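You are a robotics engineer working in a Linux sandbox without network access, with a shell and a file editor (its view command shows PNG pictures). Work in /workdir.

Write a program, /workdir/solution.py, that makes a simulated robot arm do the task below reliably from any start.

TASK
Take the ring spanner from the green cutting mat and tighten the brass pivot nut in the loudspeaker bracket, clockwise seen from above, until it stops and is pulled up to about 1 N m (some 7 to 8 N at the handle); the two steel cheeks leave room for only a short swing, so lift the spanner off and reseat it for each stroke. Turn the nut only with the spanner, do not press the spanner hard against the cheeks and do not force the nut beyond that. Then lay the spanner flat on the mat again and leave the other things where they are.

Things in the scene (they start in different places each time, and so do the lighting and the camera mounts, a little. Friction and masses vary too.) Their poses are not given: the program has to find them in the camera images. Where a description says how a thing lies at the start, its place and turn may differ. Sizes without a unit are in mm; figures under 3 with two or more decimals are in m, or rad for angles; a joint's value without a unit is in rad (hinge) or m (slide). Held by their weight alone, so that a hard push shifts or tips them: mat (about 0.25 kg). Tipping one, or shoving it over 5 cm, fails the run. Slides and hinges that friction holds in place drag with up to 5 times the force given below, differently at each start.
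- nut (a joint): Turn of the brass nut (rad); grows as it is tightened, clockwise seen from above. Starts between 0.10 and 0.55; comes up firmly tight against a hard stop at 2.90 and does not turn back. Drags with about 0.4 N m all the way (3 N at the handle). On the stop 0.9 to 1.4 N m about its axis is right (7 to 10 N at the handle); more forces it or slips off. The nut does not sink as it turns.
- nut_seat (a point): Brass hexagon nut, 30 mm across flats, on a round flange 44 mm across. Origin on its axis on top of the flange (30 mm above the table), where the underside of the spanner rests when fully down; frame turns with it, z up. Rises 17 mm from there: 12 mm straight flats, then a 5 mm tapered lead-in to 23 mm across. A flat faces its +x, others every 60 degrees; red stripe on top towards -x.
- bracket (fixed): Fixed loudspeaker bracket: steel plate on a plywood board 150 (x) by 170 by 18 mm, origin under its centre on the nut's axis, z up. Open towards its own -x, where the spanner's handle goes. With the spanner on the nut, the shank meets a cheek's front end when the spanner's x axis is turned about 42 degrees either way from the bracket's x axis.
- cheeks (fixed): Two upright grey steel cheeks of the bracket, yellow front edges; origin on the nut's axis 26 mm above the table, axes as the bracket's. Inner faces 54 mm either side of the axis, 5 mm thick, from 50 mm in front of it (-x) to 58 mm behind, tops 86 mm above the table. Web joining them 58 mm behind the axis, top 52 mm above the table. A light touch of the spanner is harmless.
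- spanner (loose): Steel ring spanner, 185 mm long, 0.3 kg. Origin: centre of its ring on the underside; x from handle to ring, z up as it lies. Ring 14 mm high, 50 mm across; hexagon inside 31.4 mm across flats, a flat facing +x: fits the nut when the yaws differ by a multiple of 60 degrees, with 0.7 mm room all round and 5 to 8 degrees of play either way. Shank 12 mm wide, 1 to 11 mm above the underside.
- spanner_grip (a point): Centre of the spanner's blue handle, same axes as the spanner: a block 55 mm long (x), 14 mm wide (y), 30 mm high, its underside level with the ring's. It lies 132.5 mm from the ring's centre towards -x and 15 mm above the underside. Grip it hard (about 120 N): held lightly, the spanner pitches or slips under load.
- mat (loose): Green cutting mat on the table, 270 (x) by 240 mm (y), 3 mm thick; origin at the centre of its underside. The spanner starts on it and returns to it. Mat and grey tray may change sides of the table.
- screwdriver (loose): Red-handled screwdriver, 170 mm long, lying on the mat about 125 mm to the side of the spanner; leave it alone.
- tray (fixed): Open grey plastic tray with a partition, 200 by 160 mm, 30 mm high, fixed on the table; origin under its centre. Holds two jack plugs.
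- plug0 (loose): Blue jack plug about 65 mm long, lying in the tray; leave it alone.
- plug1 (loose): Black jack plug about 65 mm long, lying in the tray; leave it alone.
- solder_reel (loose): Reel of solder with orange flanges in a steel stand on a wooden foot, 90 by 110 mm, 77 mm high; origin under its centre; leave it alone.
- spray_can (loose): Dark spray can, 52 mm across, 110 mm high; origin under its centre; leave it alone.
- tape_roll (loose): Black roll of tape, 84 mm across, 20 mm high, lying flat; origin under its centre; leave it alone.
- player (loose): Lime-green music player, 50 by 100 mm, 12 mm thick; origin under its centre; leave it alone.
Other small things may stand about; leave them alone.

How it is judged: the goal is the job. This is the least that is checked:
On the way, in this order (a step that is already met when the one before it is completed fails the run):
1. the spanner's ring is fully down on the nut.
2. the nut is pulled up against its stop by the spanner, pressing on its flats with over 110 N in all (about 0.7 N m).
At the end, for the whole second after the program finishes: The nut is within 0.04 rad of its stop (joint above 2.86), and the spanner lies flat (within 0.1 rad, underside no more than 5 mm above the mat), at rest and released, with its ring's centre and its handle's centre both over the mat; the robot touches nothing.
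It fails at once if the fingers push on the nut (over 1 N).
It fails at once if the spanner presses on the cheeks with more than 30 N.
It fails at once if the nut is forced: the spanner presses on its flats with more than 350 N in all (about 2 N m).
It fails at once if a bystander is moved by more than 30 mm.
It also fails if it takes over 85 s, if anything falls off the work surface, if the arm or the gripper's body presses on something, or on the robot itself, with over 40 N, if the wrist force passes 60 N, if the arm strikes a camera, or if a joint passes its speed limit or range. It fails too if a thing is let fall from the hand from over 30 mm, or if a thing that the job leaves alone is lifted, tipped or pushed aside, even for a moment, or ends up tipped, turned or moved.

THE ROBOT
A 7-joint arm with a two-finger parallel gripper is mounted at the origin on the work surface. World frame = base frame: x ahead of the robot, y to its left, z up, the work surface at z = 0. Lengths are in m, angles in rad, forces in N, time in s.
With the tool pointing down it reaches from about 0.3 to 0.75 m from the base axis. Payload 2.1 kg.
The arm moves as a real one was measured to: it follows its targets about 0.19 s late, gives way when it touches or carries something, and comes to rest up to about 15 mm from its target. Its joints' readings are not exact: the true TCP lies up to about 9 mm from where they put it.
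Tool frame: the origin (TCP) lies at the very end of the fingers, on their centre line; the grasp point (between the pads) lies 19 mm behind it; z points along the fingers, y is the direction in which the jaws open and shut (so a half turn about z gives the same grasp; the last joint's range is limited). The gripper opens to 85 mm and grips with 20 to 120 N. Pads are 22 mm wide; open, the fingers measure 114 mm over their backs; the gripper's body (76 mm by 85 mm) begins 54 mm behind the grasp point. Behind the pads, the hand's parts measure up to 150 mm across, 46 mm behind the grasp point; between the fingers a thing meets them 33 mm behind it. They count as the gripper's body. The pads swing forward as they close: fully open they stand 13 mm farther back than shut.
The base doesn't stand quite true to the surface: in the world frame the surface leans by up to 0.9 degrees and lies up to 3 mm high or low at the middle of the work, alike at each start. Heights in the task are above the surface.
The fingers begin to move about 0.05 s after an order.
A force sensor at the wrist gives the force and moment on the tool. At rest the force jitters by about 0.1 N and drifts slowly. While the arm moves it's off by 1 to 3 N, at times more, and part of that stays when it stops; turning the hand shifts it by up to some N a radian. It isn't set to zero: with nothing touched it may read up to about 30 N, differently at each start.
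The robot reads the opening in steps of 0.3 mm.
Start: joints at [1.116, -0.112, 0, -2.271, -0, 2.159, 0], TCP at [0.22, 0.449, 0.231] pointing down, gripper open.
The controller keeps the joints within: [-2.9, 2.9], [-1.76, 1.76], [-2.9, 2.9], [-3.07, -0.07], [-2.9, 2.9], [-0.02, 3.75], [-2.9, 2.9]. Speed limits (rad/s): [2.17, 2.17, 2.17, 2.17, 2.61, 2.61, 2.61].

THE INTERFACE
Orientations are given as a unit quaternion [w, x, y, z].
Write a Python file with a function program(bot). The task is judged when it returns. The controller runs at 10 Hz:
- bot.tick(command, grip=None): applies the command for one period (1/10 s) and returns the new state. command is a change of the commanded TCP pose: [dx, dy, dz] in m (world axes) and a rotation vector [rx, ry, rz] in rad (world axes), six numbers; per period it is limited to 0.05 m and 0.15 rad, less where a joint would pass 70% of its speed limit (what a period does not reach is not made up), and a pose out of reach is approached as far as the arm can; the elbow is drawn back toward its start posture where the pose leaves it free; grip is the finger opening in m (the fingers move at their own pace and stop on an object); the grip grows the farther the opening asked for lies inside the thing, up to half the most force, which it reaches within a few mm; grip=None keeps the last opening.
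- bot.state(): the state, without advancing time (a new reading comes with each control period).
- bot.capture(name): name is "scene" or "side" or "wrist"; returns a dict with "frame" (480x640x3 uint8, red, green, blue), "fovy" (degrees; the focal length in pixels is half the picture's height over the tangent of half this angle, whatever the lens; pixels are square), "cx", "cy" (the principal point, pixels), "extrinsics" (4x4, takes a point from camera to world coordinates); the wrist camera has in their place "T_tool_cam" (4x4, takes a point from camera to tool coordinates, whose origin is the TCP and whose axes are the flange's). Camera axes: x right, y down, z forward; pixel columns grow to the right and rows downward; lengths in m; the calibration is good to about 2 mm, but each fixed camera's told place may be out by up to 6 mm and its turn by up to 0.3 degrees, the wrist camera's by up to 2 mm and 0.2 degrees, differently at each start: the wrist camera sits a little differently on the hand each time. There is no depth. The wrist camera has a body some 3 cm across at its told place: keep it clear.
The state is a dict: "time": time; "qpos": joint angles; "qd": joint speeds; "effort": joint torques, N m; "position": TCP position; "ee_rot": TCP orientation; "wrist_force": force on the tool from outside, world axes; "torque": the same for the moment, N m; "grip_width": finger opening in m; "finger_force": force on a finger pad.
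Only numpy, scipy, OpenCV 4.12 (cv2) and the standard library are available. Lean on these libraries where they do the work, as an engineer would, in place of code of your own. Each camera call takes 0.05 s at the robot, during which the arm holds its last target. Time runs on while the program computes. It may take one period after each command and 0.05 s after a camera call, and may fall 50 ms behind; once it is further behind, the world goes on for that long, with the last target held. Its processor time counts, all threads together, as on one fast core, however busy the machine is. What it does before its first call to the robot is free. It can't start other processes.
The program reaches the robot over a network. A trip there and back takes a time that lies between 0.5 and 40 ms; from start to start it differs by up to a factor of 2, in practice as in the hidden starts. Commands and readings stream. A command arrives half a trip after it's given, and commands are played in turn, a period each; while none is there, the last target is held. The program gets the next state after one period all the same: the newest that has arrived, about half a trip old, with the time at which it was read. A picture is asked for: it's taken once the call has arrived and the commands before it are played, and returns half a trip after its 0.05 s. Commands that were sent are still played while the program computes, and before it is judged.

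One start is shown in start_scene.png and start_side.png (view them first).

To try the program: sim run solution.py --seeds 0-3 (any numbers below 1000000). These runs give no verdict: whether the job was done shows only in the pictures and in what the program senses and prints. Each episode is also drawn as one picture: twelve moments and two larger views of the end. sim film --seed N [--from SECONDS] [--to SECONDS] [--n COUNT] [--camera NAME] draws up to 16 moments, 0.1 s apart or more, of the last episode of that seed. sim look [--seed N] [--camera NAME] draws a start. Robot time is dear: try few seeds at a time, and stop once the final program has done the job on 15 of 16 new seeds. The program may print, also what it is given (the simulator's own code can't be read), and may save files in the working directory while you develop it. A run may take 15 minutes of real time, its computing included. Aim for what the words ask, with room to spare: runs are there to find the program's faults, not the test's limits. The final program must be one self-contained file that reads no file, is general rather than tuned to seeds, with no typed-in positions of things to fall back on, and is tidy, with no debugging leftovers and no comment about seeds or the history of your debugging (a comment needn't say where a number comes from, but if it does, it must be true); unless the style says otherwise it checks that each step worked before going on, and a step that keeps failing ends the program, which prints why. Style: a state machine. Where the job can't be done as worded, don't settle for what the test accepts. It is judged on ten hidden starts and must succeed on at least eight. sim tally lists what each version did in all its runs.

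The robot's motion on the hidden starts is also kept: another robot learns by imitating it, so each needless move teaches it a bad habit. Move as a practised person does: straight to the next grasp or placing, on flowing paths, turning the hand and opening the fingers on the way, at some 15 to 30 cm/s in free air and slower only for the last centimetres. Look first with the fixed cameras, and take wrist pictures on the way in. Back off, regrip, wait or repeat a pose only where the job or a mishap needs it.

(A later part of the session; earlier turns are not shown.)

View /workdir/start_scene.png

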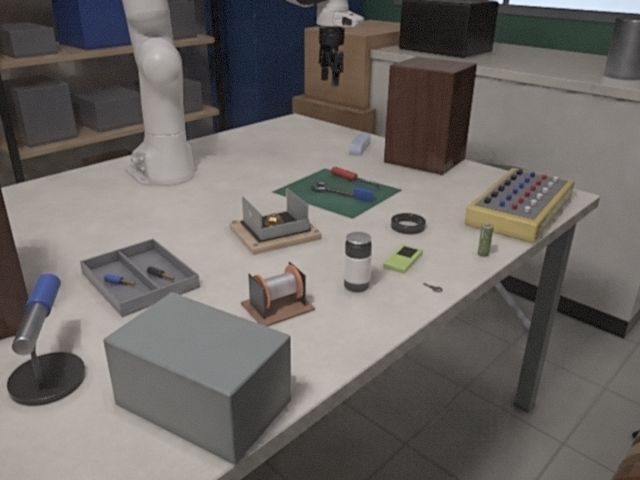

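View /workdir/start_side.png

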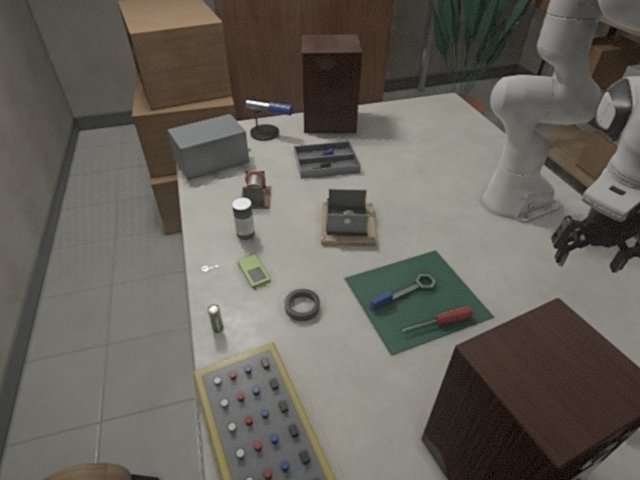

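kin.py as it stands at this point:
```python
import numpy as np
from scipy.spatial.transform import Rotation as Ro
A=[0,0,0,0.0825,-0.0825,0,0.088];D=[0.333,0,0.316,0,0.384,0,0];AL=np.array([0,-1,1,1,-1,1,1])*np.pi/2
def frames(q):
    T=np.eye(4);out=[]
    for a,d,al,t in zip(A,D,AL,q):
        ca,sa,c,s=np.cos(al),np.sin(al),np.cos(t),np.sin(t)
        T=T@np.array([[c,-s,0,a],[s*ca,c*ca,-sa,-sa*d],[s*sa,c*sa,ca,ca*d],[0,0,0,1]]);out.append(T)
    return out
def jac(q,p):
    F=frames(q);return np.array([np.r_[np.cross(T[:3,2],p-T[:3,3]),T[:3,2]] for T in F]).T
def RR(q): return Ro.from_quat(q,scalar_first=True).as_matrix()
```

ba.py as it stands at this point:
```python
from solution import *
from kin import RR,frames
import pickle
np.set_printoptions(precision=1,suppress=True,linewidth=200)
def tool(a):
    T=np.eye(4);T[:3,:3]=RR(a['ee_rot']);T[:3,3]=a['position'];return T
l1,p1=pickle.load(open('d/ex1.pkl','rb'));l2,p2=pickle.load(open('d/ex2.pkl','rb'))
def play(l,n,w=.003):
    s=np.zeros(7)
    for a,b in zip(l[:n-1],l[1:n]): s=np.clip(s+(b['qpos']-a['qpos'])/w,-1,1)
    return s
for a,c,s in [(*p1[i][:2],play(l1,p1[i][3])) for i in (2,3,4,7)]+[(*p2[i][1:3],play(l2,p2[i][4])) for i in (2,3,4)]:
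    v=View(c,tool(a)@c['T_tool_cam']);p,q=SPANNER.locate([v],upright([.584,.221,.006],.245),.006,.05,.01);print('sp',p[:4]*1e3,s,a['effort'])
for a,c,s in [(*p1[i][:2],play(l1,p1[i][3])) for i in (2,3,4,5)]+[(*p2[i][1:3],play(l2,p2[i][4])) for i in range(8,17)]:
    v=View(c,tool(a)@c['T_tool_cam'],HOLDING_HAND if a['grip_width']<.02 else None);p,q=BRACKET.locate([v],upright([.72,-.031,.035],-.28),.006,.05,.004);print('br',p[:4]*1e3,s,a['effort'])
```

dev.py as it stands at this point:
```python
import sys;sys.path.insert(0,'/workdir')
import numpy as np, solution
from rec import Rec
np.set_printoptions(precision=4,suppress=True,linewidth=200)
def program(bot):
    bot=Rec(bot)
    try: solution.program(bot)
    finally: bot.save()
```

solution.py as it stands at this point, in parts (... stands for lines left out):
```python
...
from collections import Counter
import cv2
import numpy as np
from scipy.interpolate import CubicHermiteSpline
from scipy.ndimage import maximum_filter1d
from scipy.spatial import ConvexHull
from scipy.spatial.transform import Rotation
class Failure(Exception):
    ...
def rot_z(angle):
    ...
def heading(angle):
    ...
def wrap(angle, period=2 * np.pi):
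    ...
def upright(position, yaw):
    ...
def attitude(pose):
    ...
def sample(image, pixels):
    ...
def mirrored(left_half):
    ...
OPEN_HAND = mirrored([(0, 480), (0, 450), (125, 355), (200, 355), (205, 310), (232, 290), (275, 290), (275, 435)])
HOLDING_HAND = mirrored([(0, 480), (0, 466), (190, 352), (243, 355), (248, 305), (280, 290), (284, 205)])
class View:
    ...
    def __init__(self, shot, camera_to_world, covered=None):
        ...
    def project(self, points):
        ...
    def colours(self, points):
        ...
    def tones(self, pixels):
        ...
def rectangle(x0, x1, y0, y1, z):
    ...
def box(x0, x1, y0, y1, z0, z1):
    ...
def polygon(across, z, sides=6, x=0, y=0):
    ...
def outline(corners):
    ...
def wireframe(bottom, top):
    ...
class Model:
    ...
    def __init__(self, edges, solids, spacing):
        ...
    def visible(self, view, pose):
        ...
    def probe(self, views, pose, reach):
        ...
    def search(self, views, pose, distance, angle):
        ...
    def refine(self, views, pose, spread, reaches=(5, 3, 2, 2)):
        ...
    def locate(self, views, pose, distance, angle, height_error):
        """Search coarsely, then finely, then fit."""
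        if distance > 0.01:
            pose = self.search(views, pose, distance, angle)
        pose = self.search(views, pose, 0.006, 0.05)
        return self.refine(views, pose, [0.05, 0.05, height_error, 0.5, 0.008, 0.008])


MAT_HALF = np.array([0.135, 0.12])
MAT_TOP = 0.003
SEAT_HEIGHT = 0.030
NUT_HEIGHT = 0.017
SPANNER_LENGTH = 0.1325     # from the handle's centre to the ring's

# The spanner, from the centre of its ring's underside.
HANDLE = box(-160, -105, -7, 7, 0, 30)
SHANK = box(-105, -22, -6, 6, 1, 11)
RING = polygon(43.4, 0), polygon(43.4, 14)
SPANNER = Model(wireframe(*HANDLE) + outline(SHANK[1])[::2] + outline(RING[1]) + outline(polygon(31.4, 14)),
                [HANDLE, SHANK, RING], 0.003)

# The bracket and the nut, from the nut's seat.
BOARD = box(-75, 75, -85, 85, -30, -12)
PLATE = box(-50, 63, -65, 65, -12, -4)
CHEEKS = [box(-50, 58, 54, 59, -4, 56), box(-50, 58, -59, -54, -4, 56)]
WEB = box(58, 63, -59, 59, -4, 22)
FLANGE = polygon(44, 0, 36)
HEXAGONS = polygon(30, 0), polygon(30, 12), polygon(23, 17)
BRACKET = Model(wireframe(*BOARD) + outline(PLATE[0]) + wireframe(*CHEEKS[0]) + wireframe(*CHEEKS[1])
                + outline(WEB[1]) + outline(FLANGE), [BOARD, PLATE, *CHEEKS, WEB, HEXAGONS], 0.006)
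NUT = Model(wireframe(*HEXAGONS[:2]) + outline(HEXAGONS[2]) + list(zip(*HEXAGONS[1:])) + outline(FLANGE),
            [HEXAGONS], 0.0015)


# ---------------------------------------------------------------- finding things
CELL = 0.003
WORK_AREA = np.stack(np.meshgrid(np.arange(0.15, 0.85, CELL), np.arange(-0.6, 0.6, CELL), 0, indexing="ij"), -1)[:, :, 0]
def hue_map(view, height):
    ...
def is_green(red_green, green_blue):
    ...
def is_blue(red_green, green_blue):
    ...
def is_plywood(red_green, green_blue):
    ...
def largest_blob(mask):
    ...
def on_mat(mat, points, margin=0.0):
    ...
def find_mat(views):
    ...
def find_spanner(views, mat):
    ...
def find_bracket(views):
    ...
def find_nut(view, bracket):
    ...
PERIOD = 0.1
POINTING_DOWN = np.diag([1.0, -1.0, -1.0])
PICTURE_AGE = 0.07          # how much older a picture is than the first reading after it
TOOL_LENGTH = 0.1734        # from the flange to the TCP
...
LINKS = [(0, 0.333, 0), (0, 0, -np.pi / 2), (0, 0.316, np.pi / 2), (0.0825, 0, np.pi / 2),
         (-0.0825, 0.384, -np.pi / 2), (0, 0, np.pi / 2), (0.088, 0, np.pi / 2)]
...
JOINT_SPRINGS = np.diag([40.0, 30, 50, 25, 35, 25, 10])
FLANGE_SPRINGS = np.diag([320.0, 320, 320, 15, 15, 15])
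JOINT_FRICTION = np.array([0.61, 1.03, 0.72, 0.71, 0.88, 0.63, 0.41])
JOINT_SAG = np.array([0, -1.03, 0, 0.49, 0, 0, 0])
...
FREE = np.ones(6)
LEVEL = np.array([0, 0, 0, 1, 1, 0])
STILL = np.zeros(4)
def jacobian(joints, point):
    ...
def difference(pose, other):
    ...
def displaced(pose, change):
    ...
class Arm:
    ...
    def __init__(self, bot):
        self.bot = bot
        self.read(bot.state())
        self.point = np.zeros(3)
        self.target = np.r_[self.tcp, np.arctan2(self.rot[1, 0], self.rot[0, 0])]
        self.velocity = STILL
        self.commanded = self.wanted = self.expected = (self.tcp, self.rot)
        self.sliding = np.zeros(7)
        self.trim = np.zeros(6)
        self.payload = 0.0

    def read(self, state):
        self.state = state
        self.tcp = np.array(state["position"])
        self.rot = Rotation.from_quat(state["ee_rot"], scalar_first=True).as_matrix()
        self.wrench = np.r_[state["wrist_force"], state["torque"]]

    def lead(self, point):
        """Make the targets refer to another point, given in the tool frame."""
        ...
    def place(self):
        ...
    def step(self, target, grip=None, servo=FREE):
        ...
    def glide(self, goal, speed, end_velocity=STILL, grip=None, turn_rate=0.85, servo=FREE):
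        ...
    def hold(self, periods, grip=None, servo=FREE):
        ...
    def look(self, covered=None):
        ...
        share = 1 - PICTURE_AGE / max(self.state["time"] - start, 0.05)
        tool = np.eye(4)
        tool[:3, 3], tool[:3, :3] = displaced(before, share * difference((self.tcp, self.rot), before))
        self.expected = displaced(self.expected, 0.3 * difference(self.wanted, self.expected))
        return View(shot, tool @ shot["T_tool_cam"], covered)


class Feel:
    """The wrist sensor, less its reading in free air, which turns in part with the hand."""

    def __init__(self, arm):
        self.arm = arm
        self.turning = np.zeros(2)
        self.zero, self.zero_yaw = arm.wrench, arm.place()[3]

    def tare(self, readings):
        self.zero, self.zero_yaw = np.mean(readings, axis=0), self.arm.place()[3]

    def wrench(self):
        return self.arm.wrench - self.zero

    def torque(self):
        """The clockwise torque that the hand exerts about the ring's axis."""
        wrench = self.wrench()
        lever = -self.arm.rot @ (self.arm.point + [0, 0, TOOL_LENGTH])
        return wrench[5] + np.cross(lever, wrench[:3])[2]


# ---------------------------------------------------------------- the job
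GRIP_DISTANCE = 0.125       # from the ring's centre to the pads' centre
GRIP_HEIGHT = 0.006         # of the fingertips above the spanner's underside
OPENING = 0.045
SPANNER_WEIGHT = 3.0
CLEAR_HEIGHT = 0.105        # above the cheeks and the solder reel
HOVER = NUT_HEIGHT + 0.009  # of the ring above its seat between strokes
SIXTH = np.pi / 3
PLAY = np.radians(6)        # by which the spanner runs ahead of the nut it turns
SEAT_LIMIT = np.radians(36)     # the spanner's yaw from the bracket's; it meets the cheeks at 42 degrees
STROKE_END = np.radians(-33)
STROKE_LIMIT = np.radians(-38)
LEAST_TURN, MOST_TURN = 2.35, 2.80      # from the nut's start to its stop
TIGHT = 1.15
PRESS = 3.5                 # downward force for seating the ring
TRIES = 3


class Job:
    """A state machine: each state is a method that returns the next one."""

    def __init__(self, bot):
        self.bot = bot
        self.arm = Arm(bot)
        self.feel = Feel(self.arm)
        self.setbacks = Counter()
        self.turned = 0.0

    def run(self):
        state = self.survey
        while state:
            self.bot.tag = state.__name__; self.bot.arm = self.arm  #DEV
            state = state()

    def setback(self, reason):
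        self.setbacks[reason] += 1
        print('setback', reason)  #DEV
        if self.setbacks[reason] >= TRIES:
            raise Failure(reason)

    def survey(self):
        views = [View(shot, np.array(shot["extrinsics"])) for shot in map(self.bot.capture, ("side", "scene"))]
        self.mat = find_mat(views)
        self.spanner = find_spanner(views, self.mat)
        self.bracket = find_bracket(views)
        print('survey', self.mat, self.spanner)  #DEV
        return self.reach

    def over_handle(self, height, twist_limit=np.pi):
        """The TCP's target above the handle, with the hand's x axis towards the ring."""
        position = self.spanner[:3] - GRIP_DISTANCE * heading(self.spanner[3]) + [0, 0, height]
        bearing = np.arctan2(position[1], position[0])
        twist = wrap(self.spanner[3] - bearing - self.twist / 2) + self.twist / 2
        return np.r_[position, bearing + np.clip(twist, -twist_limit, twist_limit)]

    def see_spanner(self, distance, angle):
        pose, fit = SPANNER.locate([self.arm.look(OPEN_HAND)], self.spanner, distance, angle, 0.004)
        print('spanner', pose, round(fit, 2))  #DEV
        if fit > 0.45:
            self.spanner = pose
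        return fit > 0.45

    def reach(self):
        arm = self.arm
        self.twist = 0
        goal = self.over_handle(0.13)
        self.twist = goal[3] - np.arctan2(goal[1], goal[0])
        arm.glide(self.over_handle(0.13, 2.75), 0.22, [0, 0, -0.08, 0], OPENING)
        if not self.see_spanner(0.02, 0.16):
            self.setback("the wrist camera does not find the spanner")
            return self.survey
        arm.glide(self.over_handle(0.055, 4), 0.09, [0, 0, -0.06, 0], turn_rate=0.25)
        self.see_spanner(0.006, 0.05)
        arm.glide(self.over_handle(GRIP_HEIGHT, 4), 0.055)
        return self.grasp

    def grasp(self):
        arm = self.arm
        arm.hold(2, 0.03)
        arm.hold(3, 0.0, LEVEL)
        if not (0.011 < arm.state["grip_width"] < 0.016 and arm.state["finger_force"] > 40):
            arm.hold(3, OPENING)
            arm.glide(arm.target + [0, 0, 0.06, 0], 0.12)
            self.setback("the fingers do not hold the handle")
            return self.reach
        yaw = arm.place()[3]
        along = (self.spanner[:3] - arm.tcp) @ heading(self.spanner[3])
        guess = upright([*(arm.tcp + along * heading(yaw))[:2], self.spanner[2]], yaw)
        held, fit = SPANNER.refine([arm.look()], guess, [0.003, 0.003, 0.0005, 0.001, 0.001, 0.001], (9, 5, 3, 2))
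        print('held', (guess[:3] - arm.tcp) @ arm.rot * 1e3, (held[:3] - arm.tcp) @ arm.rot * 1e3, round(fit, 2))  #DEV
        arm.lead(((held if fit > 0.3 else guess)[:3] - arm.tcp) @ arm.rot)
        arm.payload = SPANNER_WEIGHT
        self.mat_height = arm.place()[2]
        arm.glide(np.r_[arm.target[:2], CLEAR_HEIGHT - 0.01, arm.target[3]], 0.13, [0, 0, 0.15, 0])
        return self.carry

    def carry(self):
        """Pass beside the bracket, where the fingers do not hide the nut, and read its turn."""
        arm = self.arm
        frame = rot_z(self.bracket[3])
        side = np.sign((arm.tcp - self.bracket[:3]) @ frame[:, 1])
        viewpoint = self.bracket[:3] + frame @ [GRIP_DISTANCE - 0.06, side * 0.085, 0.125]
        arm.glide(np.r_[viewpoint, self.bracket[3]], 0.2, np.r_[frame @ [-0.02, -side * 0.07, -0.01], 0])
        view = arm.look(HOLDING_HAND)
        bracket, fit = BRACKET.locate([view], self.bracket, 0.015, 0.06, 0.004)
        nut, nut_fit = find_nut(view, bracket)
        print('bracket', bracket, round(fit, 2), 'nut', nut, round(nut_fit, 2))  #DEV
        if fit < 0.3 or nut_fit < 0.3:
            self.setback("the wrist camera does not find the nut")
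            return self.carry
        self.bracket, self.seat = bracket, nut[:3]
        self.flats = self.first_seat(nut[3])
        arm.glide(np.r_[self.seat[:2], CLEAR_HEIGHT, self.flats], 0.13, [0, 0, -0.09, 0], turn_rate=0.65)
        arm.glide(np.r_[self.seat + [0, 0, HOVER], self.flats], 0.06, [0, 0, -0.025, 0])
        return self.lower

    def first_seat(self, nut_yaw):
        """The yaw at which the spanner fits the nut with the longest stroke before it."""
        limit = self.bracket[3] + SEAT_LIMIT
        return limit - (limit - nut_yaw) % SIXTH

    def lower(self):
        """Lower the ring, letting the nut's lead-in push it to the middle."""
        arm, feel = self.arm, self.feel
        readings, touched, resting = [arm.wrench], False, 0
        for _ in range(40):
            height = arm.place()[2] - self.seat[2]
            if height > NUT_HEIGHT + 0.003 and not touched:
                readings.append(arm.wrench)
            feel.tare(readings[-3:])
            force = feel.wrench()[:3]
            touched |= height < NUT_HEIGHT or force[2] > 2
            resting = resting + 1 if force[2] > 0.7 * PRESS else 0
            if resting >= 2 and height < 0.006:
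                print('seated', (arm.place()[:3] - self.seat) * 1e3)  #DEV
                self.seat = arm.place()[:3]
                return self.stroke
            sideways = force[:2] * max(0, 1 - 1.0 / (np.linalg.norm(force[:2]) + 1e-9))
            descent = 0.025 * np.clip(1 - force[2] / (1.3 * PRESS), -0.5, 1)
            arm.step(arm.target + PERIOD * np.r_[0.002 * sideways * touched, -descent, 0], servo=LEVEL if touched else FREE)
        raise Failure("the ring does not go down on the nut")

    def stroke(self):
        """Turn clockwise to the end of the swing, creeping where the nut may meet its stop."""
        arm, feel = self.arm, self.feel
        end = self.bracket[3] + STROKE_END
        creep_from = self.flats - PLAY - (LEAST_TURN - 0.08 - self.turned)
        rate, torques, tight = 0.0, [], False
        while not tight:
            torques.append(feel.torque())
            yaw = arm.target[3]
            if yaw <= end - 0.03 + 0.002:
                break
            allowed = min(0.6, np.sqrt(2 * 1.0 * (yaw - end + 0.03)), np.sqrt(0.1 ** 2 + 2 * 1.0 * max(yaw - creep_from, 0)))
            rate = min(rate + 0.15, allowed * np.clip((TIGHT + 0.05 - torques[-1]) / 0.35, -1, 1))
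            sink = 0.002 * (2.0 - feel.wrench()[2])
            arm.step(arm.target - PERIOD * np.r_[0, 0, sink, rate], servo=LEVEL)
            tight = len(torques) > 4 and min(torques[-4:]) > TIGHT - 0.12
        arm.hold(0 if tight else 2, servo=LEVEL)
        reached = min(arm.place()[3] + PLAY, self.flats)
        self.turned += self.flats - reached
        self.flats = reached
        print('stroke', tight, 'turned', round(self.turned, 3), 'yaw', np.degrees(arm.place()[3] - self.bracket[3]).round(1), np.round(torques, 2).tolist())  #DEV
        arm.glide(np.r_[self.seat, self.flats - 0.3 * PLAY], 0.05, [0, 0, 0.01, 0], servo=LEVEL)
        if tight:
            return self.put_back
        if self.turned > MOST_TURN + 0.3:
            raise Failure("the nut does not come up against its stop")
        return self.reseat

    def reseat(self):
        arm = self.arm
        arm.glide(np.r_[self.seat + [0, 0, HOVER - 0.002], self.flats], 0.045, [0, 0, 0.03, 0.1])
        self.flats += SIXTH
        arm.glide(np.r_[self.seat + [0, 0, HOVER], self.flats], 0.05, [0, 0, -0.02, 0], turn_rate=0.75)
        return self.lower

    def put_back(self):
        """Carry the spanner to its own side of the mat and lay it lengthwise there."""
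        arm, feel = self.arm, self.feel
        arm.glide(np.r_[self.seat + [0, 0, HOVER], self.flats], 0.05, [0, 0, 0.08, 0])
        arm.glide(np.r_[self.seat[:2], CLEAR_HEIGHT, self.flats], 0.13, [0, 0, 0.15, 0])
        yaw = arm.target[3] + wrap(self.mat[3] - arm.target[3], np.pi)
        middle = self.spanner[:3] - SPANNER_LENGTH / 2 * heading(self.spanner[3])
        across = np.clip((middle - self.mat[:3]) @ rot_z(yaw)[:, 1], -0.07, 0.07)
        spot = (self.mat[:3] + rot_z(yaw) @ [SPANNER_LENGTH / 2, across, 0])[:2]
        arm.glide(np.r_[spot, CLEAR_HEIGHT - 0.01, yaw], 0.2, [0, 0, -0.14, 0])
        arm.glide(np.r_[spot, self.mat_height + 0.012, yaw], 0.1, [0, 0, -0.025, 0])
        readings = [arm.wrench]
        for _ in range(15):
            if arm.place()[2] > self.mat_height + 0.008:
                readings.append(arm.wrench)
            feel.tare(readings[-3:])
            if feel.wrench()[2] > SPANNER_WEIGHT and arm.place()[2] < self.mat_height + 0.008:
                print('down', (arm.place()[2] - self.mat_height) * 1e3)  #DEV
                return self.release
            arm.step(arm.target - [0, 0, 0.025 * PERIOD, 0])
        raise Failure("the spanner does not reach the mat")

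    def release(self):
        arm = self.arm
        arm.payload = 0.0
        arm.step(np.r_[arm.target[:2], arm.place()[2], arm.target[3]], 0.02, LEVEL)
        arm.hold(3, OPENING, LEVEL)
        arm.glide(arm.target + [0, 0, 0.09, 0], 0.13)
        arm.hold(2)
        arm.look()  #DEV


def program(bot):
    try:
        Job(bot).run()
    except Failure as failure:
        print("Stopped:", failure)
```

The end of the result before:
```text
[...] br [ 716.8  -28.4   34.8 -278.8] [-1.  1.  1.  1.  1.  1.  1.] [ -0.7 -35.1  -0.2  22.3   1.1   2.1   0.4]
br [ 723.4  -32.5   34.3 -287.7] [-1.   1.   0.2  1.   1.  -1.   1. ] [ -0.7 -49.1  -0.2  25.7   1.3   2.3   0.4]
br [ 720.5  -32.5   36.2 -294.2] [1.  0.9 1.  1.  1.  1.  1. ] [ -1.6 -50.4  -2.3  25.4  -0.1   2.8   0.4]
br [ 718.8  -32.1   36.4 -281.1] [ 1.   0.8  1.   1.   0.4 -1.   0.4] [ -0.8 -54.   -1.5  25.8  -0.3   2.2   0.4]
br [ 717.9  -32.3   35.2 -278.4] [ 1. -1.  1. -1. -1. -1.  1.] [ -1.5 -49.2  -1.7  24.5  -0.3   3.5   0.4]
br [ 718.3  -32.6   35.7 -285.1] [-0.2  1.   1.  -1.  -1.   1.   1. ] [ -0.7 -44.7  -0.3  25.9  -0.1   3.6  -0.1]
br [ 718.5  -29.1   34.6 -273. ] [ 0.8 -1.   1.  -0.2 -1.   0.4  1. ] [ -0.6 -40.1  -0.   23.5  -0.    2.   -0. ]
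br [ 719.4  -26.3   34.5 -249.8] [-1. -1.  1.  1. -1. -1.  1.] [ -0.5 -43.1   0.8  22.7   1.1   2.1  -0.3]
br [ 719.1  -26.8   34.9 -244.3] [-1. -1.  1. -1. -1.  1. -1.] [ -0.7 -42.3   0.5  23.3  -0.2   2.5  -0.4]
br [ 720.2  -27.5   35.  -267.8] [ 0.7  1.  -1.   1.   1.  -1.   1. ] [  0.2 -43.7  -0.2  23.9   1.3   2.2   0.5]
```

```bash
cd /workdir; cat > ba.py <<'E'
from solution import *
from kin import RR
import pickle
np.set_printoptions(precision=1,suppress=True,linewidth=200)
def tool(a):
    T=np.eye(4);T[:3,:3]=RR(a['ee_rot']);T[:3,3]=a['position'];return T
l2,p2=pickle.load(open('d/ex2.pkl','rb'));out=[]
S=Model(outline(polygon(10,0,16)),[],.002)
for i in (8,9,10,11,12):
    a,c=p2[i][1:3]
    v=View(c,tool(a)@c['T_tool_cam'],HOLDING_HAND);p,q=BRACKET.locate([v],upright([.72,-.032,.035],-.28),.006,.05,.004)
    n,_=NUT.refine([v],p+[0,0,0,.11,0,0],[.003,.003,1e-4,.1,1e-3,1e-3]);R=attitude(p);r=[]
    for sy in (1,-1):
        s=p.copy();s[:3]+=R@[-.064,sy*.075,-.0105];s,f=S.refine([v],s,[.01,.01,1e-5,1e-5,1e-5,1e-5],(5,4,3,2));r.append((s[:3]-p[:3])@R*1e3)
    print(p*1e3,(n[:3]-p[:3])@R*1e3,r)
    if i in(10,11):
      for z in (-.012,):
        X,Y=np.meshgrid(np.arange(-.096,.096,.0002),np.arange(.096,-.096,-.0002));P=np.stack([X,Y,X*0+z],-1)@R.T+p[:3]
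        im=sample(v.frame if 0 else c['frame'][:,:,::-1].copy(),v.project(P));im=(255*(im/255.)**.7).astype('u1')
        for k in range(5,960,25): im[k,::4]=im[::4,k]=(0,255,0) if (k-5)%125!=100 else (0,0,255)
        out.append(im)
cv2.imwrite('d/z.png',np.hstack(out))
E
python3 ba.py
```

View /workdir/d/z.png

```text
[ 723.4  -32.5   34.3 -288.2    0.2    0.4] [ 1.7 -0.2  0. ] [array([-64.2,  74.7, -10.5]), array([-64. , -75. , -10.5])]
[ 720.3  -32.3   36.3 -291.    -1.9   -0.1] [1.  0.4 0. ] [array([-64.7,  74.4, -10.5]), array([-62.9, -76.2, -10.5])]
[ 718.8  -32.1   36.4 -281.1   -1.9   -0.8] [1.  0.1 0. ] [array([-63.9,  74.4, -10.5]), array([-63.7, -75.6, -10.5])]
[ 717.9  -32.3   35.2 -278.5    0.3    0.5] [ 1.  -0.2  0. ] [array([-63.3,  75.1, -10.5]), array([-63.6, -76.1, -10.5])]
[ 718.3  -32.6   35.7 -285.1   -1.4    0.9] [0. 0. 0.] [array([-64.1,  74.7, -10.5]), array([-62.9, -76.5, -10.5])]
```

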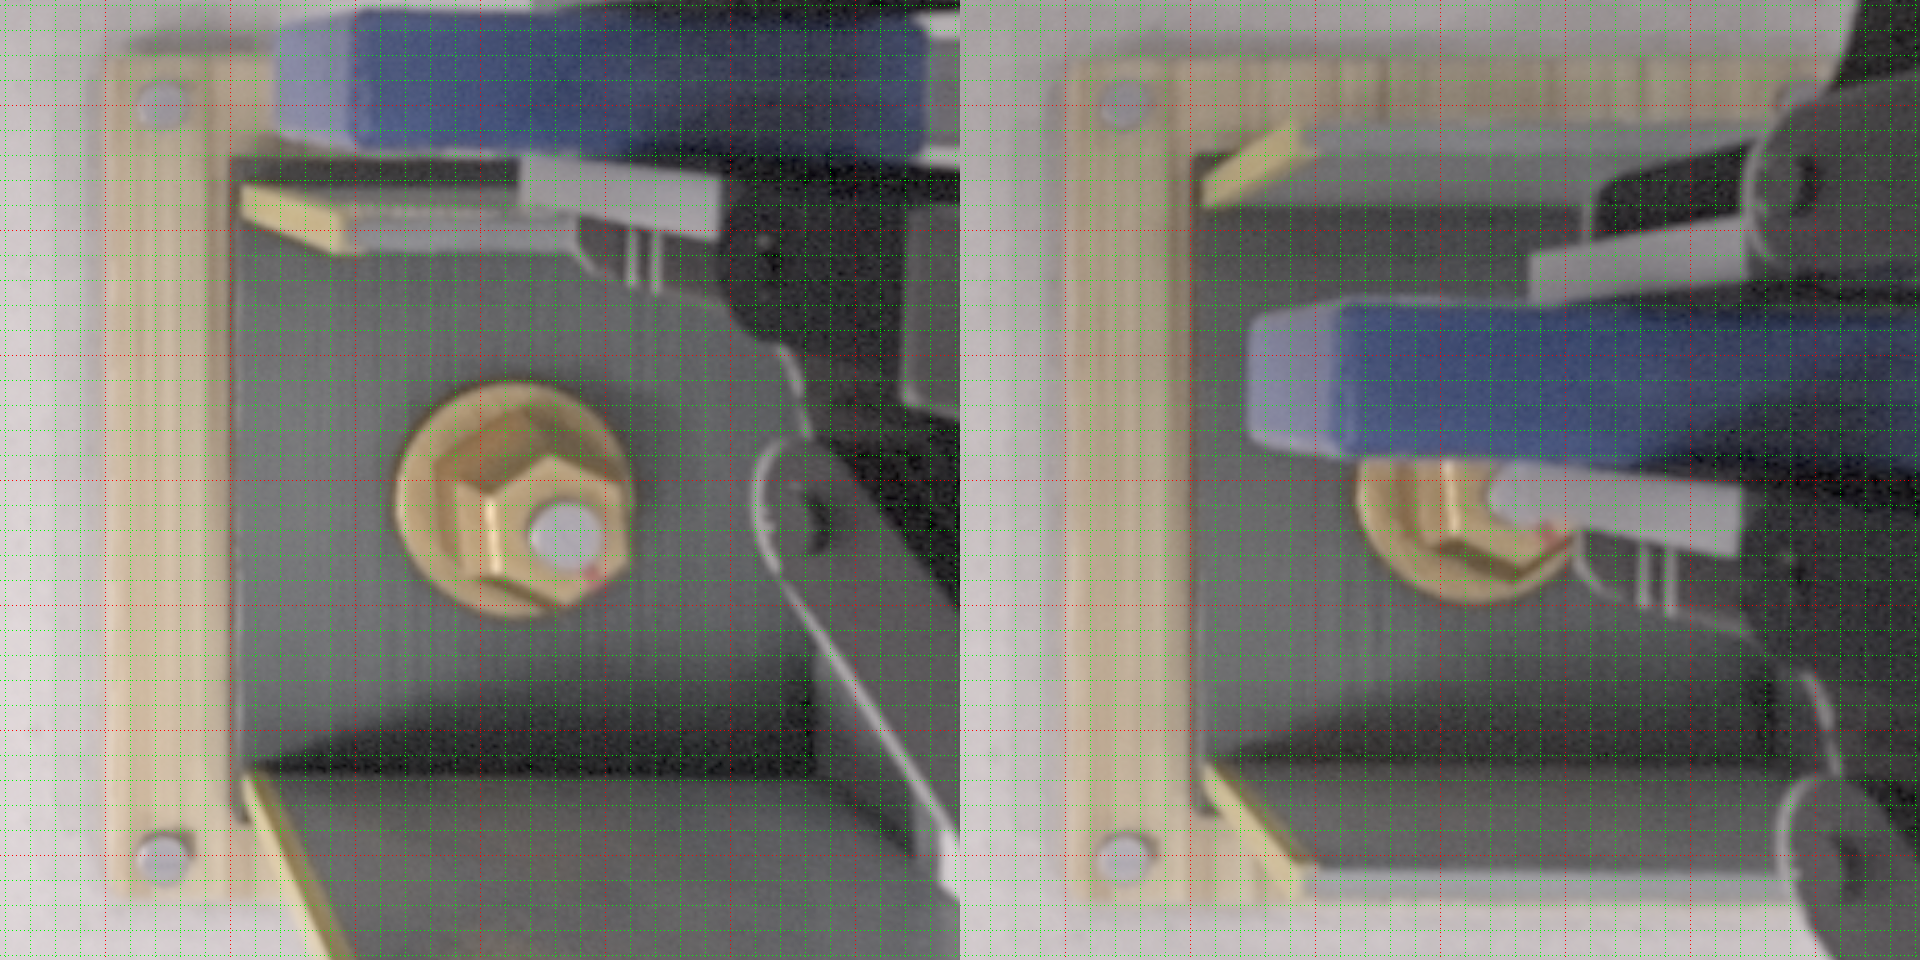

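```bash
cd /workdir; python3 - <<'E'
s=open('solution.py').read()
s=s.replace("PLATE = box(-50, 63, -65, 65, -12, -4)","PLATE = box(-51, 63, -66, 66, -12, -4)")
s=s.replace("FLANGE = polygon(44, 0, 36)","FLANGE = polygon(44, 0, 36)\nSCREWS = [edge for y in (-75, 75) for edge in outline(polygon(10, -10.5, 16, -65, y))]")
s=s.replace("+ outline(WEB[1]) + outline(FLANGE),","+ outline(WEB[1]) + outline(FLANGE) + SCREWS,")
s=s.replace("""        self.bot = bot
        self.read(bot.state())
        self.point""","""        self.bot = bot
        self.record = []
        self.read(bot.state())
        self.point""")
s=s.replace("""state["torque"]]
""","""state["torque"]]
        if not self.record or state["time"] > self.record[-1][0]:
            self.record.append([state["time"], *self.tcp, *self.rot[:2, 0], *self.wrench[:2]])
""")
i=s.index("class Feel:")
s=s[:i]+'''class Feel:
    """The wrist sensor, less its reading in free air. Part of that reading turns with the hand."""

    def __init__(self, arm):
        self.arm = arm
        self.turning = np.zeros(3)
        self.recent = []

    def calibrate(self, free_height):
        """Fit the part that turns to all readings from above free_height, and start a new zero."""
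        time, x, y, z, cos, sin, force_x, force_y = np.array(self.arm.record).T
        acceleration = np.gradient(np.gradient(x + 1j * y, time), time)
        terms = np.c_[cos + 1j * sin, np.ones_like(x), acceleration]
        free = z > free_height
        turning = np.linalg.lstsq(terms[free], (force_x + 1j * force_y)[free], rcond=None)[0][0]
        self.turning = np.array([turning.real, -turning.imag, 0])
        self.recent = []
        self.tare()

    def steady_reading(self):
        return self.arm.wrench - np.r_[self.arm.rot @ self.turning, 0, 0, 0]

    def tare(self):
        self.recent = self.recent[-3:] + [self.steady_reading()]

    def wrench(self):
        return self.steady_reading() - np.mean(self.recent, axis=0)

    def torque(self):
        """The clockwise torque that the hand exerts about the upright axis through the point led."""
        wrench = self.wrench()
        return wrench[5] - np.cross(self.arm.rot @ self.arm.point, wrench[:3])[2]


# ---------------------------------------------------------------- the job
GRIP_DISTANCE = 0.125           # from the ring's centre to the pads' centre
GRIP_HEIGHT = 0.006             # of the fingertips above the spanner's underside
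OPENING = 0.045
EASY_TWIST = 2.75               # the hand turns this far before the elbow has to swing round
SPANNER_WEIGHT = 3.0
CLEAR_HEIGHT = 0.1              # above the cheeks and the solder reel
HOVER = NUT_HEIGHT + 0.009      # of the ring above its seat between strokes
PRESS = 3.5                     # downward force that seats the ring
SIXTH = np.pi / 3
PLAY = np.radians(6.5)          # by which the hand runs ahead of the nut it turns
# The spanner's yaw from the bracket's; the shank meets the cheeks at 42 degrees.
SEAT_LIMIT, STROKE_END, SWING_LIMIT = np.radians([36, -33, 37.5])
LEAST_TURN, MOST_TURN = 2.35, 2.80      # from the nut's start to its stop
STROKE_RATE, CREEP_RATE, BRAKING = 0.6, 0.1, 1.0
TIGHT, TORQUE_LIMIT = 1.1, 1.7
TRIES = 3


class Job:
    """A state machine: each state is a method that returns the next one, or None at the end."""

    def __init__(self, bot):
        self.bot = bot
        self.arm = Arm(bot)
        self.feel = Feel(self.arm)
        self.setbacks = Counter()
        self.mat = self.spanner = self.bracket = None   # poses
        self.seat = None        # where the ring's centre is when fully down on the nut
        self.flats = None       # the spanner's yaw that matches the nut's flats
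        self.turned = 0.0       # how far the nut has been turned
        self.drags = []         # torques felt while the nut ran freely
        self.searches = []      # searches still to try if the ring does not go down
        self.mat_height = None  # of the ring when the spanner lay on the mat

    def run(self, state):
        while state:
            self.bot.tag = state.__name__; self.bot.arm = self.arm  #DEV
            state = state()

    def setback(self, reason):
        self.setbacks[reason] += 1
        print('setback', reason)  #DEV
        if self.setbacks[reason] >= TRIES:
            raise Failure(reason)

    def holding(self):
        return 0.011 < self.arm.state["grip_width"] < 0.016 and self.arm.state["finger_force"] > 40

    def check_hold(self):
        if not self.holding():
            raise Failure("the spanner has slipped in the fingers")

    def over_handle(self, height, most_twist=np.inf):
        """The TCP's target above the handle, with the hand's x axis towards the ring."""
        position = self.spanner[:3] - GRIP_DISTANCE * heading(self.spanner[3]) + [0, 0, height]
        bearing = np.arctan2(position[1], position[0])
        return np.r_[position, np.clip(self.spanner[3], bearing - most_twist, bearing + most_twist)]

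    def over_nut(self, height):
        return np.r_[self.seat + [0, 0, height], self.flats]

    def ring_height(self):
        return self.arm.place()[2] - self.seat[2]

    def see_spanner(self, distance, angle):
        pose, fit = SPANNER.locate([self.arm.look(OPEN_HAND)], self.spanner, distance, angle, 0.004)
        print('spanner', pose[:4], round(fit, 2))  #DEV
        if fit > 0.45:
            self.spanner = pose
        return fit > 0.45

    def rise_clear(self):
        """Straight up until nothing on the table is in the spanner's way."""
        arm = self.arm
        if arm.target[2] < CLEAR_HEIGHT - 0.01:
            arm.glide(np.r_[arm.target[:2], CLEAR_HEIGHT, arm.target[3]], 0.12, [0, 0, 0.14, 0])

    def press_down(self, sway=STILL):
        """One period of lowering the ring with a light force, giving way to a push from the side."""
        force = self.feel.wrench()[:3]
        sideways = force[:2] * max(0, 1 - 0.8 / (np.linalg.norm(force[:2]) + 1e-9))
        descent = 0.025 * np.clip(1 - force[2] / (1.3 * PRESS), -0.5, 1)
        self.arm.step(self.arm.target + sway + PERIOD * np.r_[0.003 * sideways, -descent, 0], servo=LEVEL)

    # The states.

    def survey(self):
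        """Find the things with the fixed cameras."""
        views = [View(shot, np.array(shot["extrinsics"])) for shot in map(self.bot.capture, ("side", "scene"))]
        self.mat = find_mat(views)
        self.spanner = find_spanner(views, self.mat)
        self.bracket = find_bracket(views)
        bearing = np.arctan2(*self.over_handle(0)[1::-1])
        self.spanner[3] = bearing + wrap(self.spanner[3] - bearing)
        print('survey', self.mat[:4], self.spanner[:4], 'twist', round(self.spanner[3] - bearing, 2))  #DEV
        return self.reach

    def reach(self):
        """Bring the open fingers round the handle, looking on the way down."""
        arm = self.arm
        arm.glide(self.over_handle(0.13, EASY_TWIST), 0.22, [0, 0, -0.08, 0], OPENING)
        if not self.see_spanner(0.018, 0.14):
            arm.hold(3)
            if not self.see_spanner(0.03, 0.25):
                self.setback("the wrist camera does not find the spanner")
                return self.survey
        arm.glide(self.over_handle(0.055), 0.09, [0, 0, -0.06, 0], turn_rate=0.25)
        self.see_spanner(0.006, 0.05)
        arm.glide(self.over_handle(GRIP_HEIGHT), 0.055)
        return self.grasp

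    def grasp(self):
        """Grip hard, and see where the spanner sits in the hand."""
        arm = self.arm
        arm.hold(2, 0.03)
        arm.hold(3, 0.0, LEVEL)
        if not self.holding():
            arm.hold(3, OPENING)
            self.rise_clear()
            self.setback("the fingers do not close on the handle")
            return self.reach
        yaw = arm.place()[3]
        along = (self.spanner[:3] - arm.tcp) @ heading(self.spanner[3])
        guess = upright([*(arm.tcp + along * heading(yaw))[:2], self.spanner[2]], yaw)
        seen, fit = SPANNER.refine([arm.look()], guess, [0.003, 0.003, 0.0005, 0.001, 0.001, 0.001], (9, 5, 3, 2))
        print('held', (guess[:3] - arm.tcp) @ arm.rot * 1e3, (seen[:3] - arm.tcp) @ arm.rot * 1e3, round(fit, 2))  #DEV
        arm.lead(((seen if fit > 0.3 else guess)[:3] - arm.tcp) @ arm.rot)
        arm.payload = SPANNER_WEIGHT
        self.mat_height = arm.place()[2]
        return self.carry

    def carry(self):
        """Pass beside the bracket, where the fingers do not hide the nut, and see how it is turned."""
        arm = self.arm
        self.rise_clear()
        self.check_hold()
        frame = rot_z(self.bracket[3])
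        side = np.copysign(1, (arm.tcp - self.bracket[:3]) @ frame[:, 1])
        if self.setbacks["the wrist camera does not find the nut"]:
            side = -side
        viewpoint = self.bracket[:3] + frame @ [GRIP_DISTANCE - 0.06, side * 0.085, 0.13]
        arm.glide(np.r_[viewpoint, self.bracket[3]], 0.2, np.r_[frame @ [-0.02, -side * 0.08, -0.01], 0])
        view = arm.look(HOLDING_HAND)
        bracket, fit = BRACKET.locate([view], self.bracket, 0.015, 0.06, 0.004)
        nut, nut_fit = find_nut(view, bracket)
        print('bracket', bracket[:4], round(fit, 2), 'nut', nut[:4], round(nut_fit, 2))  #DEV
        if fit < 0.35 or nut_fit < 0.35:
            self.setback("the wrist camera does not find the nut")
            return self.carry
        self.bracket, self.seat = bracket, nut[:3]
        self.flats = bracket[3] + SEAT_LIMIT - (bracket[3] + SEAT_LIMIT - nut[3]) % SIXTH
        return self.approach

    def approach(self):
        """Come down between the cheeks, correcting by the board's front, which is still in view."""
        arm = self.arm
        arm.glide(self.over_nut(0.1), 0.12, [0, 0, -0.07, 0], turn_rate=0.65)
        arm.glide(self.over_nut(0.075), 0.09, [0, 0, -0.08, 0])
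        views = [arm.look(HOLDING_HAND)]
        bracket, fit = BRACKET.refine(views, BRACKET.search(views, self.bracket, 0.007, 0),
                                      [0.005, 0.005, 0.0005, 0.003, 0.001, 0.001])
        print('second look', (bracket - self.bracket)[:4] * 1e3, (bracket[:3] - self.seat) * 1e3, round(fit, 2))  #DEV
        if fit > 0.25:
            self.seat = bracket[:3]
        arm.glide(self.over_nut(HOVER), 0.055, [0, 0, -0.025, 0])
        return self.touch

    def touch(self):
        """Zero the force sensor over the last millimetres of free air."""
        arm, feel = self.arm, self.feel
        self.check_hold()
        feel.calibrate(self.seat[2] + arm.point[2] + NUT_HEIGHT + 0.004)
        for _ in range(12):
            if self.ring_height() < NUT_HEIGHT or feel.wrench()[2] > 2:
                break
            if self.ring_height() > NUT_HEIGHT + 0.003:
                feel.tare()
            arm.step(arm.target - [0, 0, 0.025 * PERIOD, 0])
        self.searches = [self.rock, self.circle, self.rock]
        return self.lower

    def lower(self):
        """Lower the ring onto the flange, letting the nut's lead-in push it to the middle."""
        heights, resting = [], 0
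        while len(heights) < 9 or heights[-9] - heights[-1] > 0.0008:
            self.press_down()
            heights.append(self.ring_height())
            resting = resting + 1 if self.feel.wrench()[2] > 0.7 * PRESS else 0
            if resting >= 2 and heights[-1] < 0.005 and heights[-2] - heights[-1] < 0.0007:
                print('seated', (self.arm.place()[:3] - self.seat) * 1e3, len(heights))  #DEV
                self.seat = self.arm.place()[:3]
                return self.stroke
        print('stuck', heights[-1] * 1e3)  #DEV
        if self.searches:
            return self.searches.pop(0)
        self.setback("the ring does not go down on the nut")
        return self.carry

    def sway(self, offsets):
        """Move the pressed ring through offsets [x, y, z, yaw]; stop as soon as it drops."""
        start = self.ring_height()
        for change in np.diff(offsets, axis=0):
            self.press_down(change)
            if self.ring_height() < start - 0.003:
                self.flats = self.arm.target[3] = self.arm.place()[3]
                break
        return self.lower

    def rock(self):
        """Search for the flats by turning the spanner to and fro."""
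        yaws = self.arm.target[3] + np.radians(11) * np.sin(np.linspace(0, 2 * np.pi, 36))
        yaws = yaws.clip(self.bracket[3] - SWING_LIMIT, self.bracket[3] + SWING_LIMIT)
        return self.sway(np.outer(yaws, [0, 0, 0, 1]))

    def circle(self):
        """Search for the lead-in along a spiral."""
        angles = np.linspace(0, 4 * np.pi, 50)
        return self.sway(0.008 * np.sqrt(angles / angles[-1])[:, None] * [[*heading(a), 0] for a in angles])

    def stroke(self):
        """Turn clockwise to the end of the swing, creeping where the nut may meet its stop."""
        arm, feel = self.arm, self.feel
        creep_from = self.flats - PLAY - (LEAST_TURN - 0.1 - self.turned)
        end = self.bracket[3] + STROKE_END
        if creep_from > end:
            end = self.bracket[3] - SWING_LIMIT
        drag = np.median(self.drags) if self.drags else 0.5
        pull_up = np.clip(drag + 0.3, TIGHT, TORQUE_LIMIT)
        rate, torques, yaws, stalled = 0.0, [], [], False
        while not stalled:
            torques.append(feel.torque())
            yaws.append(arm.place()[3])
            to_end = arm.target[3] - (end - 0.01 - 0.025 * np.median(torques[-4:]))
            to_creep = arm.target[3] - creep_from
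            if to_end < 0.002:
                arm.hold(2, servo=LEVEL)
                break
            if to_creep > 0 and yaws[-1] < self.flats - PLAY - 0.03:
                self.drags.append(torques[-1])
            most = TORQUE_LIMIT if to_creep > 0 else pull_up
            allowed = min(STROKE_RATE, np.sqrt(2 * BRAKING * to_end),
                          np.sqrt(CREEP_RATE ** 2 + 2 * BRAKING * max(to_creep, 0)))
            rate = min(rate + 0.15, allowed * np.clip((most + 0.03 - torques[-1]) / 0.25, -1, 1))
            sink = 0.002 * (2.0 - feel.wrench()[2])
            arm.step(arm.target - PERIOD * np.r_[0, 0, sink, rate], servo=LEVEL)
            stalled = len(torques) > 5 and np.mean(torques[-4:]) > most - 0.07 and yaws[-4] - yaws[-1] < 0.008
        reached = min(arm.place()[3] + PLAY, self.flats)
        self.turned += self.flats - reached
        self.flats = reached
        print('stroke', stalled, 'turned', round(self.turned, 3), 'yaw', np.degrees(arm.place()[3] - self.bracket[3]).round(1), 'drag', round(np.median(self.drags or [0]), 2), 'last', np.round(torques[-9:], 2), 'max', round(max(torques), 2))  #DEV
        arm.glide(np.r_[self.seat, self.flats - 0.3 * PLAY], 0.05, [0, 0, 0.01, 0], servo=LEVEL)
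        arm.glide(self.over_nut(HOVER - 0.003), 0.045, [0, 0, 0.06 if stalled else 0.02, 0])
        if stalled and self.turned > LEAST_TURN - 0.15:
            return self.put_back
        if stalled:
            self.setback("the nut jams short of its stop")
        if self.turned > MOST_TURN + 0.3:
            raise Failure("the nut does not come up against its stop")
        return self.swing_back

    def swing_back(self):
        """Swing the lifted spanner back to the next pair of flats."""
        if self.flats + SIXTH < self.bracket[3] + SWING_LIMIT:
            self.flats += SIXTH
        self.arm.glide(self.over_nut(HOVER), 0.05, [0, 0, -0.015, 0], turn_rate=0.7)
        return self.touch

    def put_back(self):
        """Carry the spanner to its own side of the mat and lower it there, lengthwise."""
        arm, feel = self.arm, self.feel
        self.rise_clear()
        yaw = wrap(self.mat[3], np.pi)
        middle = self.spanner[:3] - SPANNER_LENGTH / 2 * heading(self.spanner[3])
        across = np.clip((middle - self.mat[:3]) @ rot_z(yaw)[:, 1], -0.07, 0.07)
        spot = (self.mat[:3] + rot_z(yaw) @ [SPANNER_LENGTH / 2, across, 0])[:2]
        arm.glide(np.r_[spot, CLEAR_HEIGHT, yaw], 0.2, [0, 0, -0.13, 0])
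        arm.glide(np.r_[spot, self.mat_height + 0.012, yaw], 0.09, [0, 0, -0.022, 0])
        feel.calibrate(CLEAR_HEIGHT)
        for _ in range(15):
            if arm.place()[2] > self.mat_height + 0.009:
                feel.tare()
            elif feel.wrench()[2] > 0.7 * SPANNER_WEIGHT:
                print('down', (arm.place()[2] - self.mat_height) * 1e3)  #DEV
                return self.release
            arm.step(arm.target - [0, 0, 0.022 * PERIOD, 0])
        raise Failure("the spanner does not reach the mat")

    def release(self):
        """Let go, draw back, and see that the spanner lies on the mat."""
        arm = self.arm
        self.spanner = upright(arm.place()[:3], arm.place()[3])
        arm.payload = 0.0
        arm.step(np.r_[arm.target[:2], arm.place()[2], arm.target[3]], 0.02, LEVEL)
        arm.hold(2, OPENING, LEVEL)
        arm.glide(arm.target + [0, 0, 0.09, 0], 0.12)
        arm.hold(3)
        if not (self.see_spanner(0.012, 0.1) and on_mat(self.mat, np.array([self.spanner[:3], self.over_handle(0)[:3]])).all()):
            raise Failure("the spanner is not seen lying on the mat")


def program(bot):
    job = Job(bot)
    state = job.survey
    while state:
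        try:
            job.run(state)
            state = None
        except Failure as failure:
            print("Stopped:", failure)
            state = job.put_back if job.holding() and state != job.put_back else None
'''
open('solution.py','w').write(s)
E
sim run dev.py --seeds 0-3
```

```text
seed 0: ran (40.01 s, 0.33 s of it while the program computed)
  peaks (forces smoothed over 0.04 s; joint_speed as a share of its limit): {'wrist_N': 5.17, 'joint_speed': 0.48}
  printed:
    bracket [np.float64(0.53), np.float64(0.13), np.float64(0.06)] [ 0.5814  0.0552  0.0333 -0.3321  0.0008 -0.0029]
    survey [ 0.4021 -0.3629  0.003  -0.2   ] [ 0.4668 -0.3695  0.0028  0.0401] twist 0.87
    spanner [ 0.4767 -0.3844  0.0055  0.0366] 0.82
    spanner [ 0.477  -0.3832  0.0056  0.0396] 0.83
    held [123.988  -0.1     6.76 ] [124.2964  -0.1939   6.7601] 0.68
    nutfits [0.64 0.67 0.67 0.64 0.59 0.6 ] [  9.8  15.3  16.4  22.4 -20.4  -1.2]
    bracket [ 0.5878  0.0422  0.034  -0.32  ] 0.7 nut [ 0.5876  0.0419  0.034  -0.0468] 0.49
    second look [ 4.2514  5.4291 -0.0005 -0.0829] [ 4.4439  5.6824 -0.0244] 0.72
    seated [-1.6862  2.2521  2.0075] 13
    stroke False turned 0.733 yaw -32.8 drag 0.99 last [0.98 1.   1.02 0.95 0.9  0.97 0.84 0.99 0.9 ] max 1.02
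    seated [-0.6418  0.1934 -0.6619] 8
    stroke False turned 1.776 yaw -32.6 drag 0.94 last [0.88 0.92 0.94 0.91 0.82 0.8  0.83 0.85 0.87] max 0.97
    seated [-0.1203  0.5596  0.1773] 8
    stroke True turned 2.605 yaw -20.1 drag 0.94 last [0.83 0.91 0.86 1.1  1.23 1.32 1.35 1.36 1.39] max 1.39
    down 0.44771762812868127
    spanner [ 0.4637 -0.398   0.0066 -0.1996] 0.89
    saved r234640_262
seed 1: ran (34.53 s, 0.35 s of it while the program computed)
  peaks (forces smoothed over 0.04 s; joint_speed as a share of its limit): {'wrist_N': 7.86, 'joint_speed': 0.49}
  printed:
    bracket [np.float64(0.77), np.float64(0.1), np.float64(0.11)] [ 0.5333 -0.0291  0.0296  0.3189  0.001  -0.0016]
    survey [ 0.57    0.2265  0.003  -0.    ] [0.6102 0.1471 0.0017 0.1044] twist -0.16
    spanner [0.624  0.1473 0.0044 0.1236] 0.83
    spanner [0.6186 0.1455 0.0064 0.1195] 0.78
    held [124.6544   0.0294   7.0709] [124.3668   2.172    7.0633] 0.63
    nutfits [0.69 0.69 0.69 0.63 0.59 0.62] [  9.5  11.7  12.2  23.1 -17.   -3.4]
    bracket [ 0.5441 -0.0307  0.0344  0.3228] 0.66 nut [ 0.544  -0.0308  0.0344  0.528 ] 0.7
    second look [-4.5105 -2.5253 -0.0021  0.1895] [-4.3916 -2.5025 -0.0212] 0.6
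    seated [ 0.9053  1.5808 -4.3794] 10
    stroke False turned 0.672 yaw -33.2 drag 0.89 last [0.8  0.86 0.92 0.88 0.96 0.83 0.82 0.92 0.76] max 0.96
    seated [-0.2169  0.289  -0.5737] 8
    stroke False turned 1.719 yaw -33.2 drag 0.85 last [0.85 0.85 0.85 0.82 0.74 0.82 0.75 0.8  0.78] max 0.92
    seated [-0.057   0.2249  0.1168] 8
    stroke True turned 2.526 yaw -19.5 drag 0.85 last [0.85 0.85 0.81 1.03 1.11 1.29 1.3  1.34 1.3 ] max 1.34
    down 0.3143690982904913
    spanner [ 0.6391  0.1548  0.009  -0.0009] 0.86
    saved r234621_952
seed 2: ran (43.43 s, 0.32 s of it while the program computed)
  peaks (forces smoothed over 0.04 s; joint_speed as a share of its limit): {'wrist_N': 6.13, 'joint_speed': 0.5}
  printed:
    bracket [np.float64(0.58), np.float64(0.16), np.float64(0.15)] [ 0.574   0.0145  0.0295 -0.3076  0.     -0.0017]
    survey [ 0.5196 -0.239   0.003  -0.1371] [ 0.4131 -0.2892  0.004  -3.2621] twist -2.75
    spanner [ 0.4125 -0.2953  0.0048 -3.3024] 0.83
    spanner [ 0.4127 -0.2937  0.0047 -3.2995] 0.92
    held [125.0194  -0.1262   7.6357] [124.1004   0.0922   7.6571] 0.76
    nutfits [0.69 0.69 0.71 0.71 0.68 0.65] [  2.9  14.9  24.9  25.9 -26.7  -7.4]
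    bracket [ 0.5724  0.004   0.0327 -0.2769] 0.75 nut [0.5724 0.0033 0.0327 0.1597] 0.54
    second look [ 1.4931  3.8747 -0.0086  0.2334] [ 1.5204  4.5264 -0.0328] 0.85
    seated [-0.3247  2.2126  1.7235] 8
    stroke False turned 0.898 yaw -32.9 drag 1.06 last [1.12 1.12 1.04 1.1  1.07 1.06 1.04 1.03 0.96] max 1.13
    seated [-0.5905  0.2481 -0.1172] 8
    stroke False turned 1.94 yaw -32.6 drag 1.06 last [1.08 0.96 1.06 1.1  1.11 1.08 1.11 1.   1.03] max 1.17
    seated [-0.1204  0.399  -0.0042] 9
    stroke True turned 2.761 yaw -19.7 drag 1.06 last [1.02 1.01 1.03 1.03 1.33 1.48 1.46 1.43 1.42] max 1.48
    down 2.6934646376388165
    spanner [ 0.5755 -0.3185  0.0078 -0.1368] 0.88
    saved r234651_195
seed 3: ran (39.64 s, 0.35 s of it while the program computed)
  peaks (forces smoothed over 0.04 s; joint_speed as a share of its limit): {'wrist_N': 6.71, 'joint_speed': 0.5}
  printed:
    bracket [np.float64(0.73), np.float64(0.09), np.float64(0.16)] [ 0.523  -0.0063  0.0301  0.0416  0.0004 -0.0017]
    survey [ 0.5505 -0.2565  0.003   0.    ] [ 0.5735 -0.3343  0.0027 -0.6875] twist -0.2
    spanner [ 0.5783 -0.3422  0.005  -0.6822] 0.78
    spanner [ 0.5762 -0.3392  0.0054 -0.6809] 0.79
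    held [124.6801   0.0155   6.6056] [124.3938   0.397    6.6112] 0.75
    nutfits [0.79 0.82 0.84 0.84 0.84 0.78] [  6.5  15.7  24.6  26.5 -29.1 -11.4]
    bracket [ 0.5304 -0.0106  0.0315  0.0726] 0.61 nut [ 0.5297 -0.0114  0.0315  0.5212] 0.79
    second look [1.1848 3.8534 0.007  0.2053] [1.965  4.6974 0.0005] 0.76
    seated [-1.6547  2.5686 -1.1483] 9
    stroke False turned 0.913 yaw -33.1 drag 1.1 last [1.11 1.16 1.17 1.07 1.1  1.09 1.02 1.03 1.02] max 1.19
    seated [-0.2672  0.2506  0.2314] 9
    stroke False turned 1.956 yaw -32.8 drag 1.08 last [0.99 1.09 1.02 1.11 1.06 1.   1.09 1.07 0.92] max 1.18
    seated [-0.1203  0.1158  0.0099] 9
    stroke True turned 2.785 yaw -20.4 drag 1.08 last [0.98 0.94 0.98 1.2  1.36 1.48 1.49 1.49 1.5 ] max 1.5
    down 0.5361603516060585
    spanner [ 0.6167 -0.2985  0.0076 -0.0058] 0.82
    saved r234636_980
seed 0 drawn, picture: /workdir/pics/film_15_0.png
seed 1 drawn, picture: /workdir/pics/film_15_1.png
seed 2 drawn, picture: /workdir/pics/film_15_2.png
seed 3 drawn, picture: /workdir/pics/film_15_3.png
4 run
```

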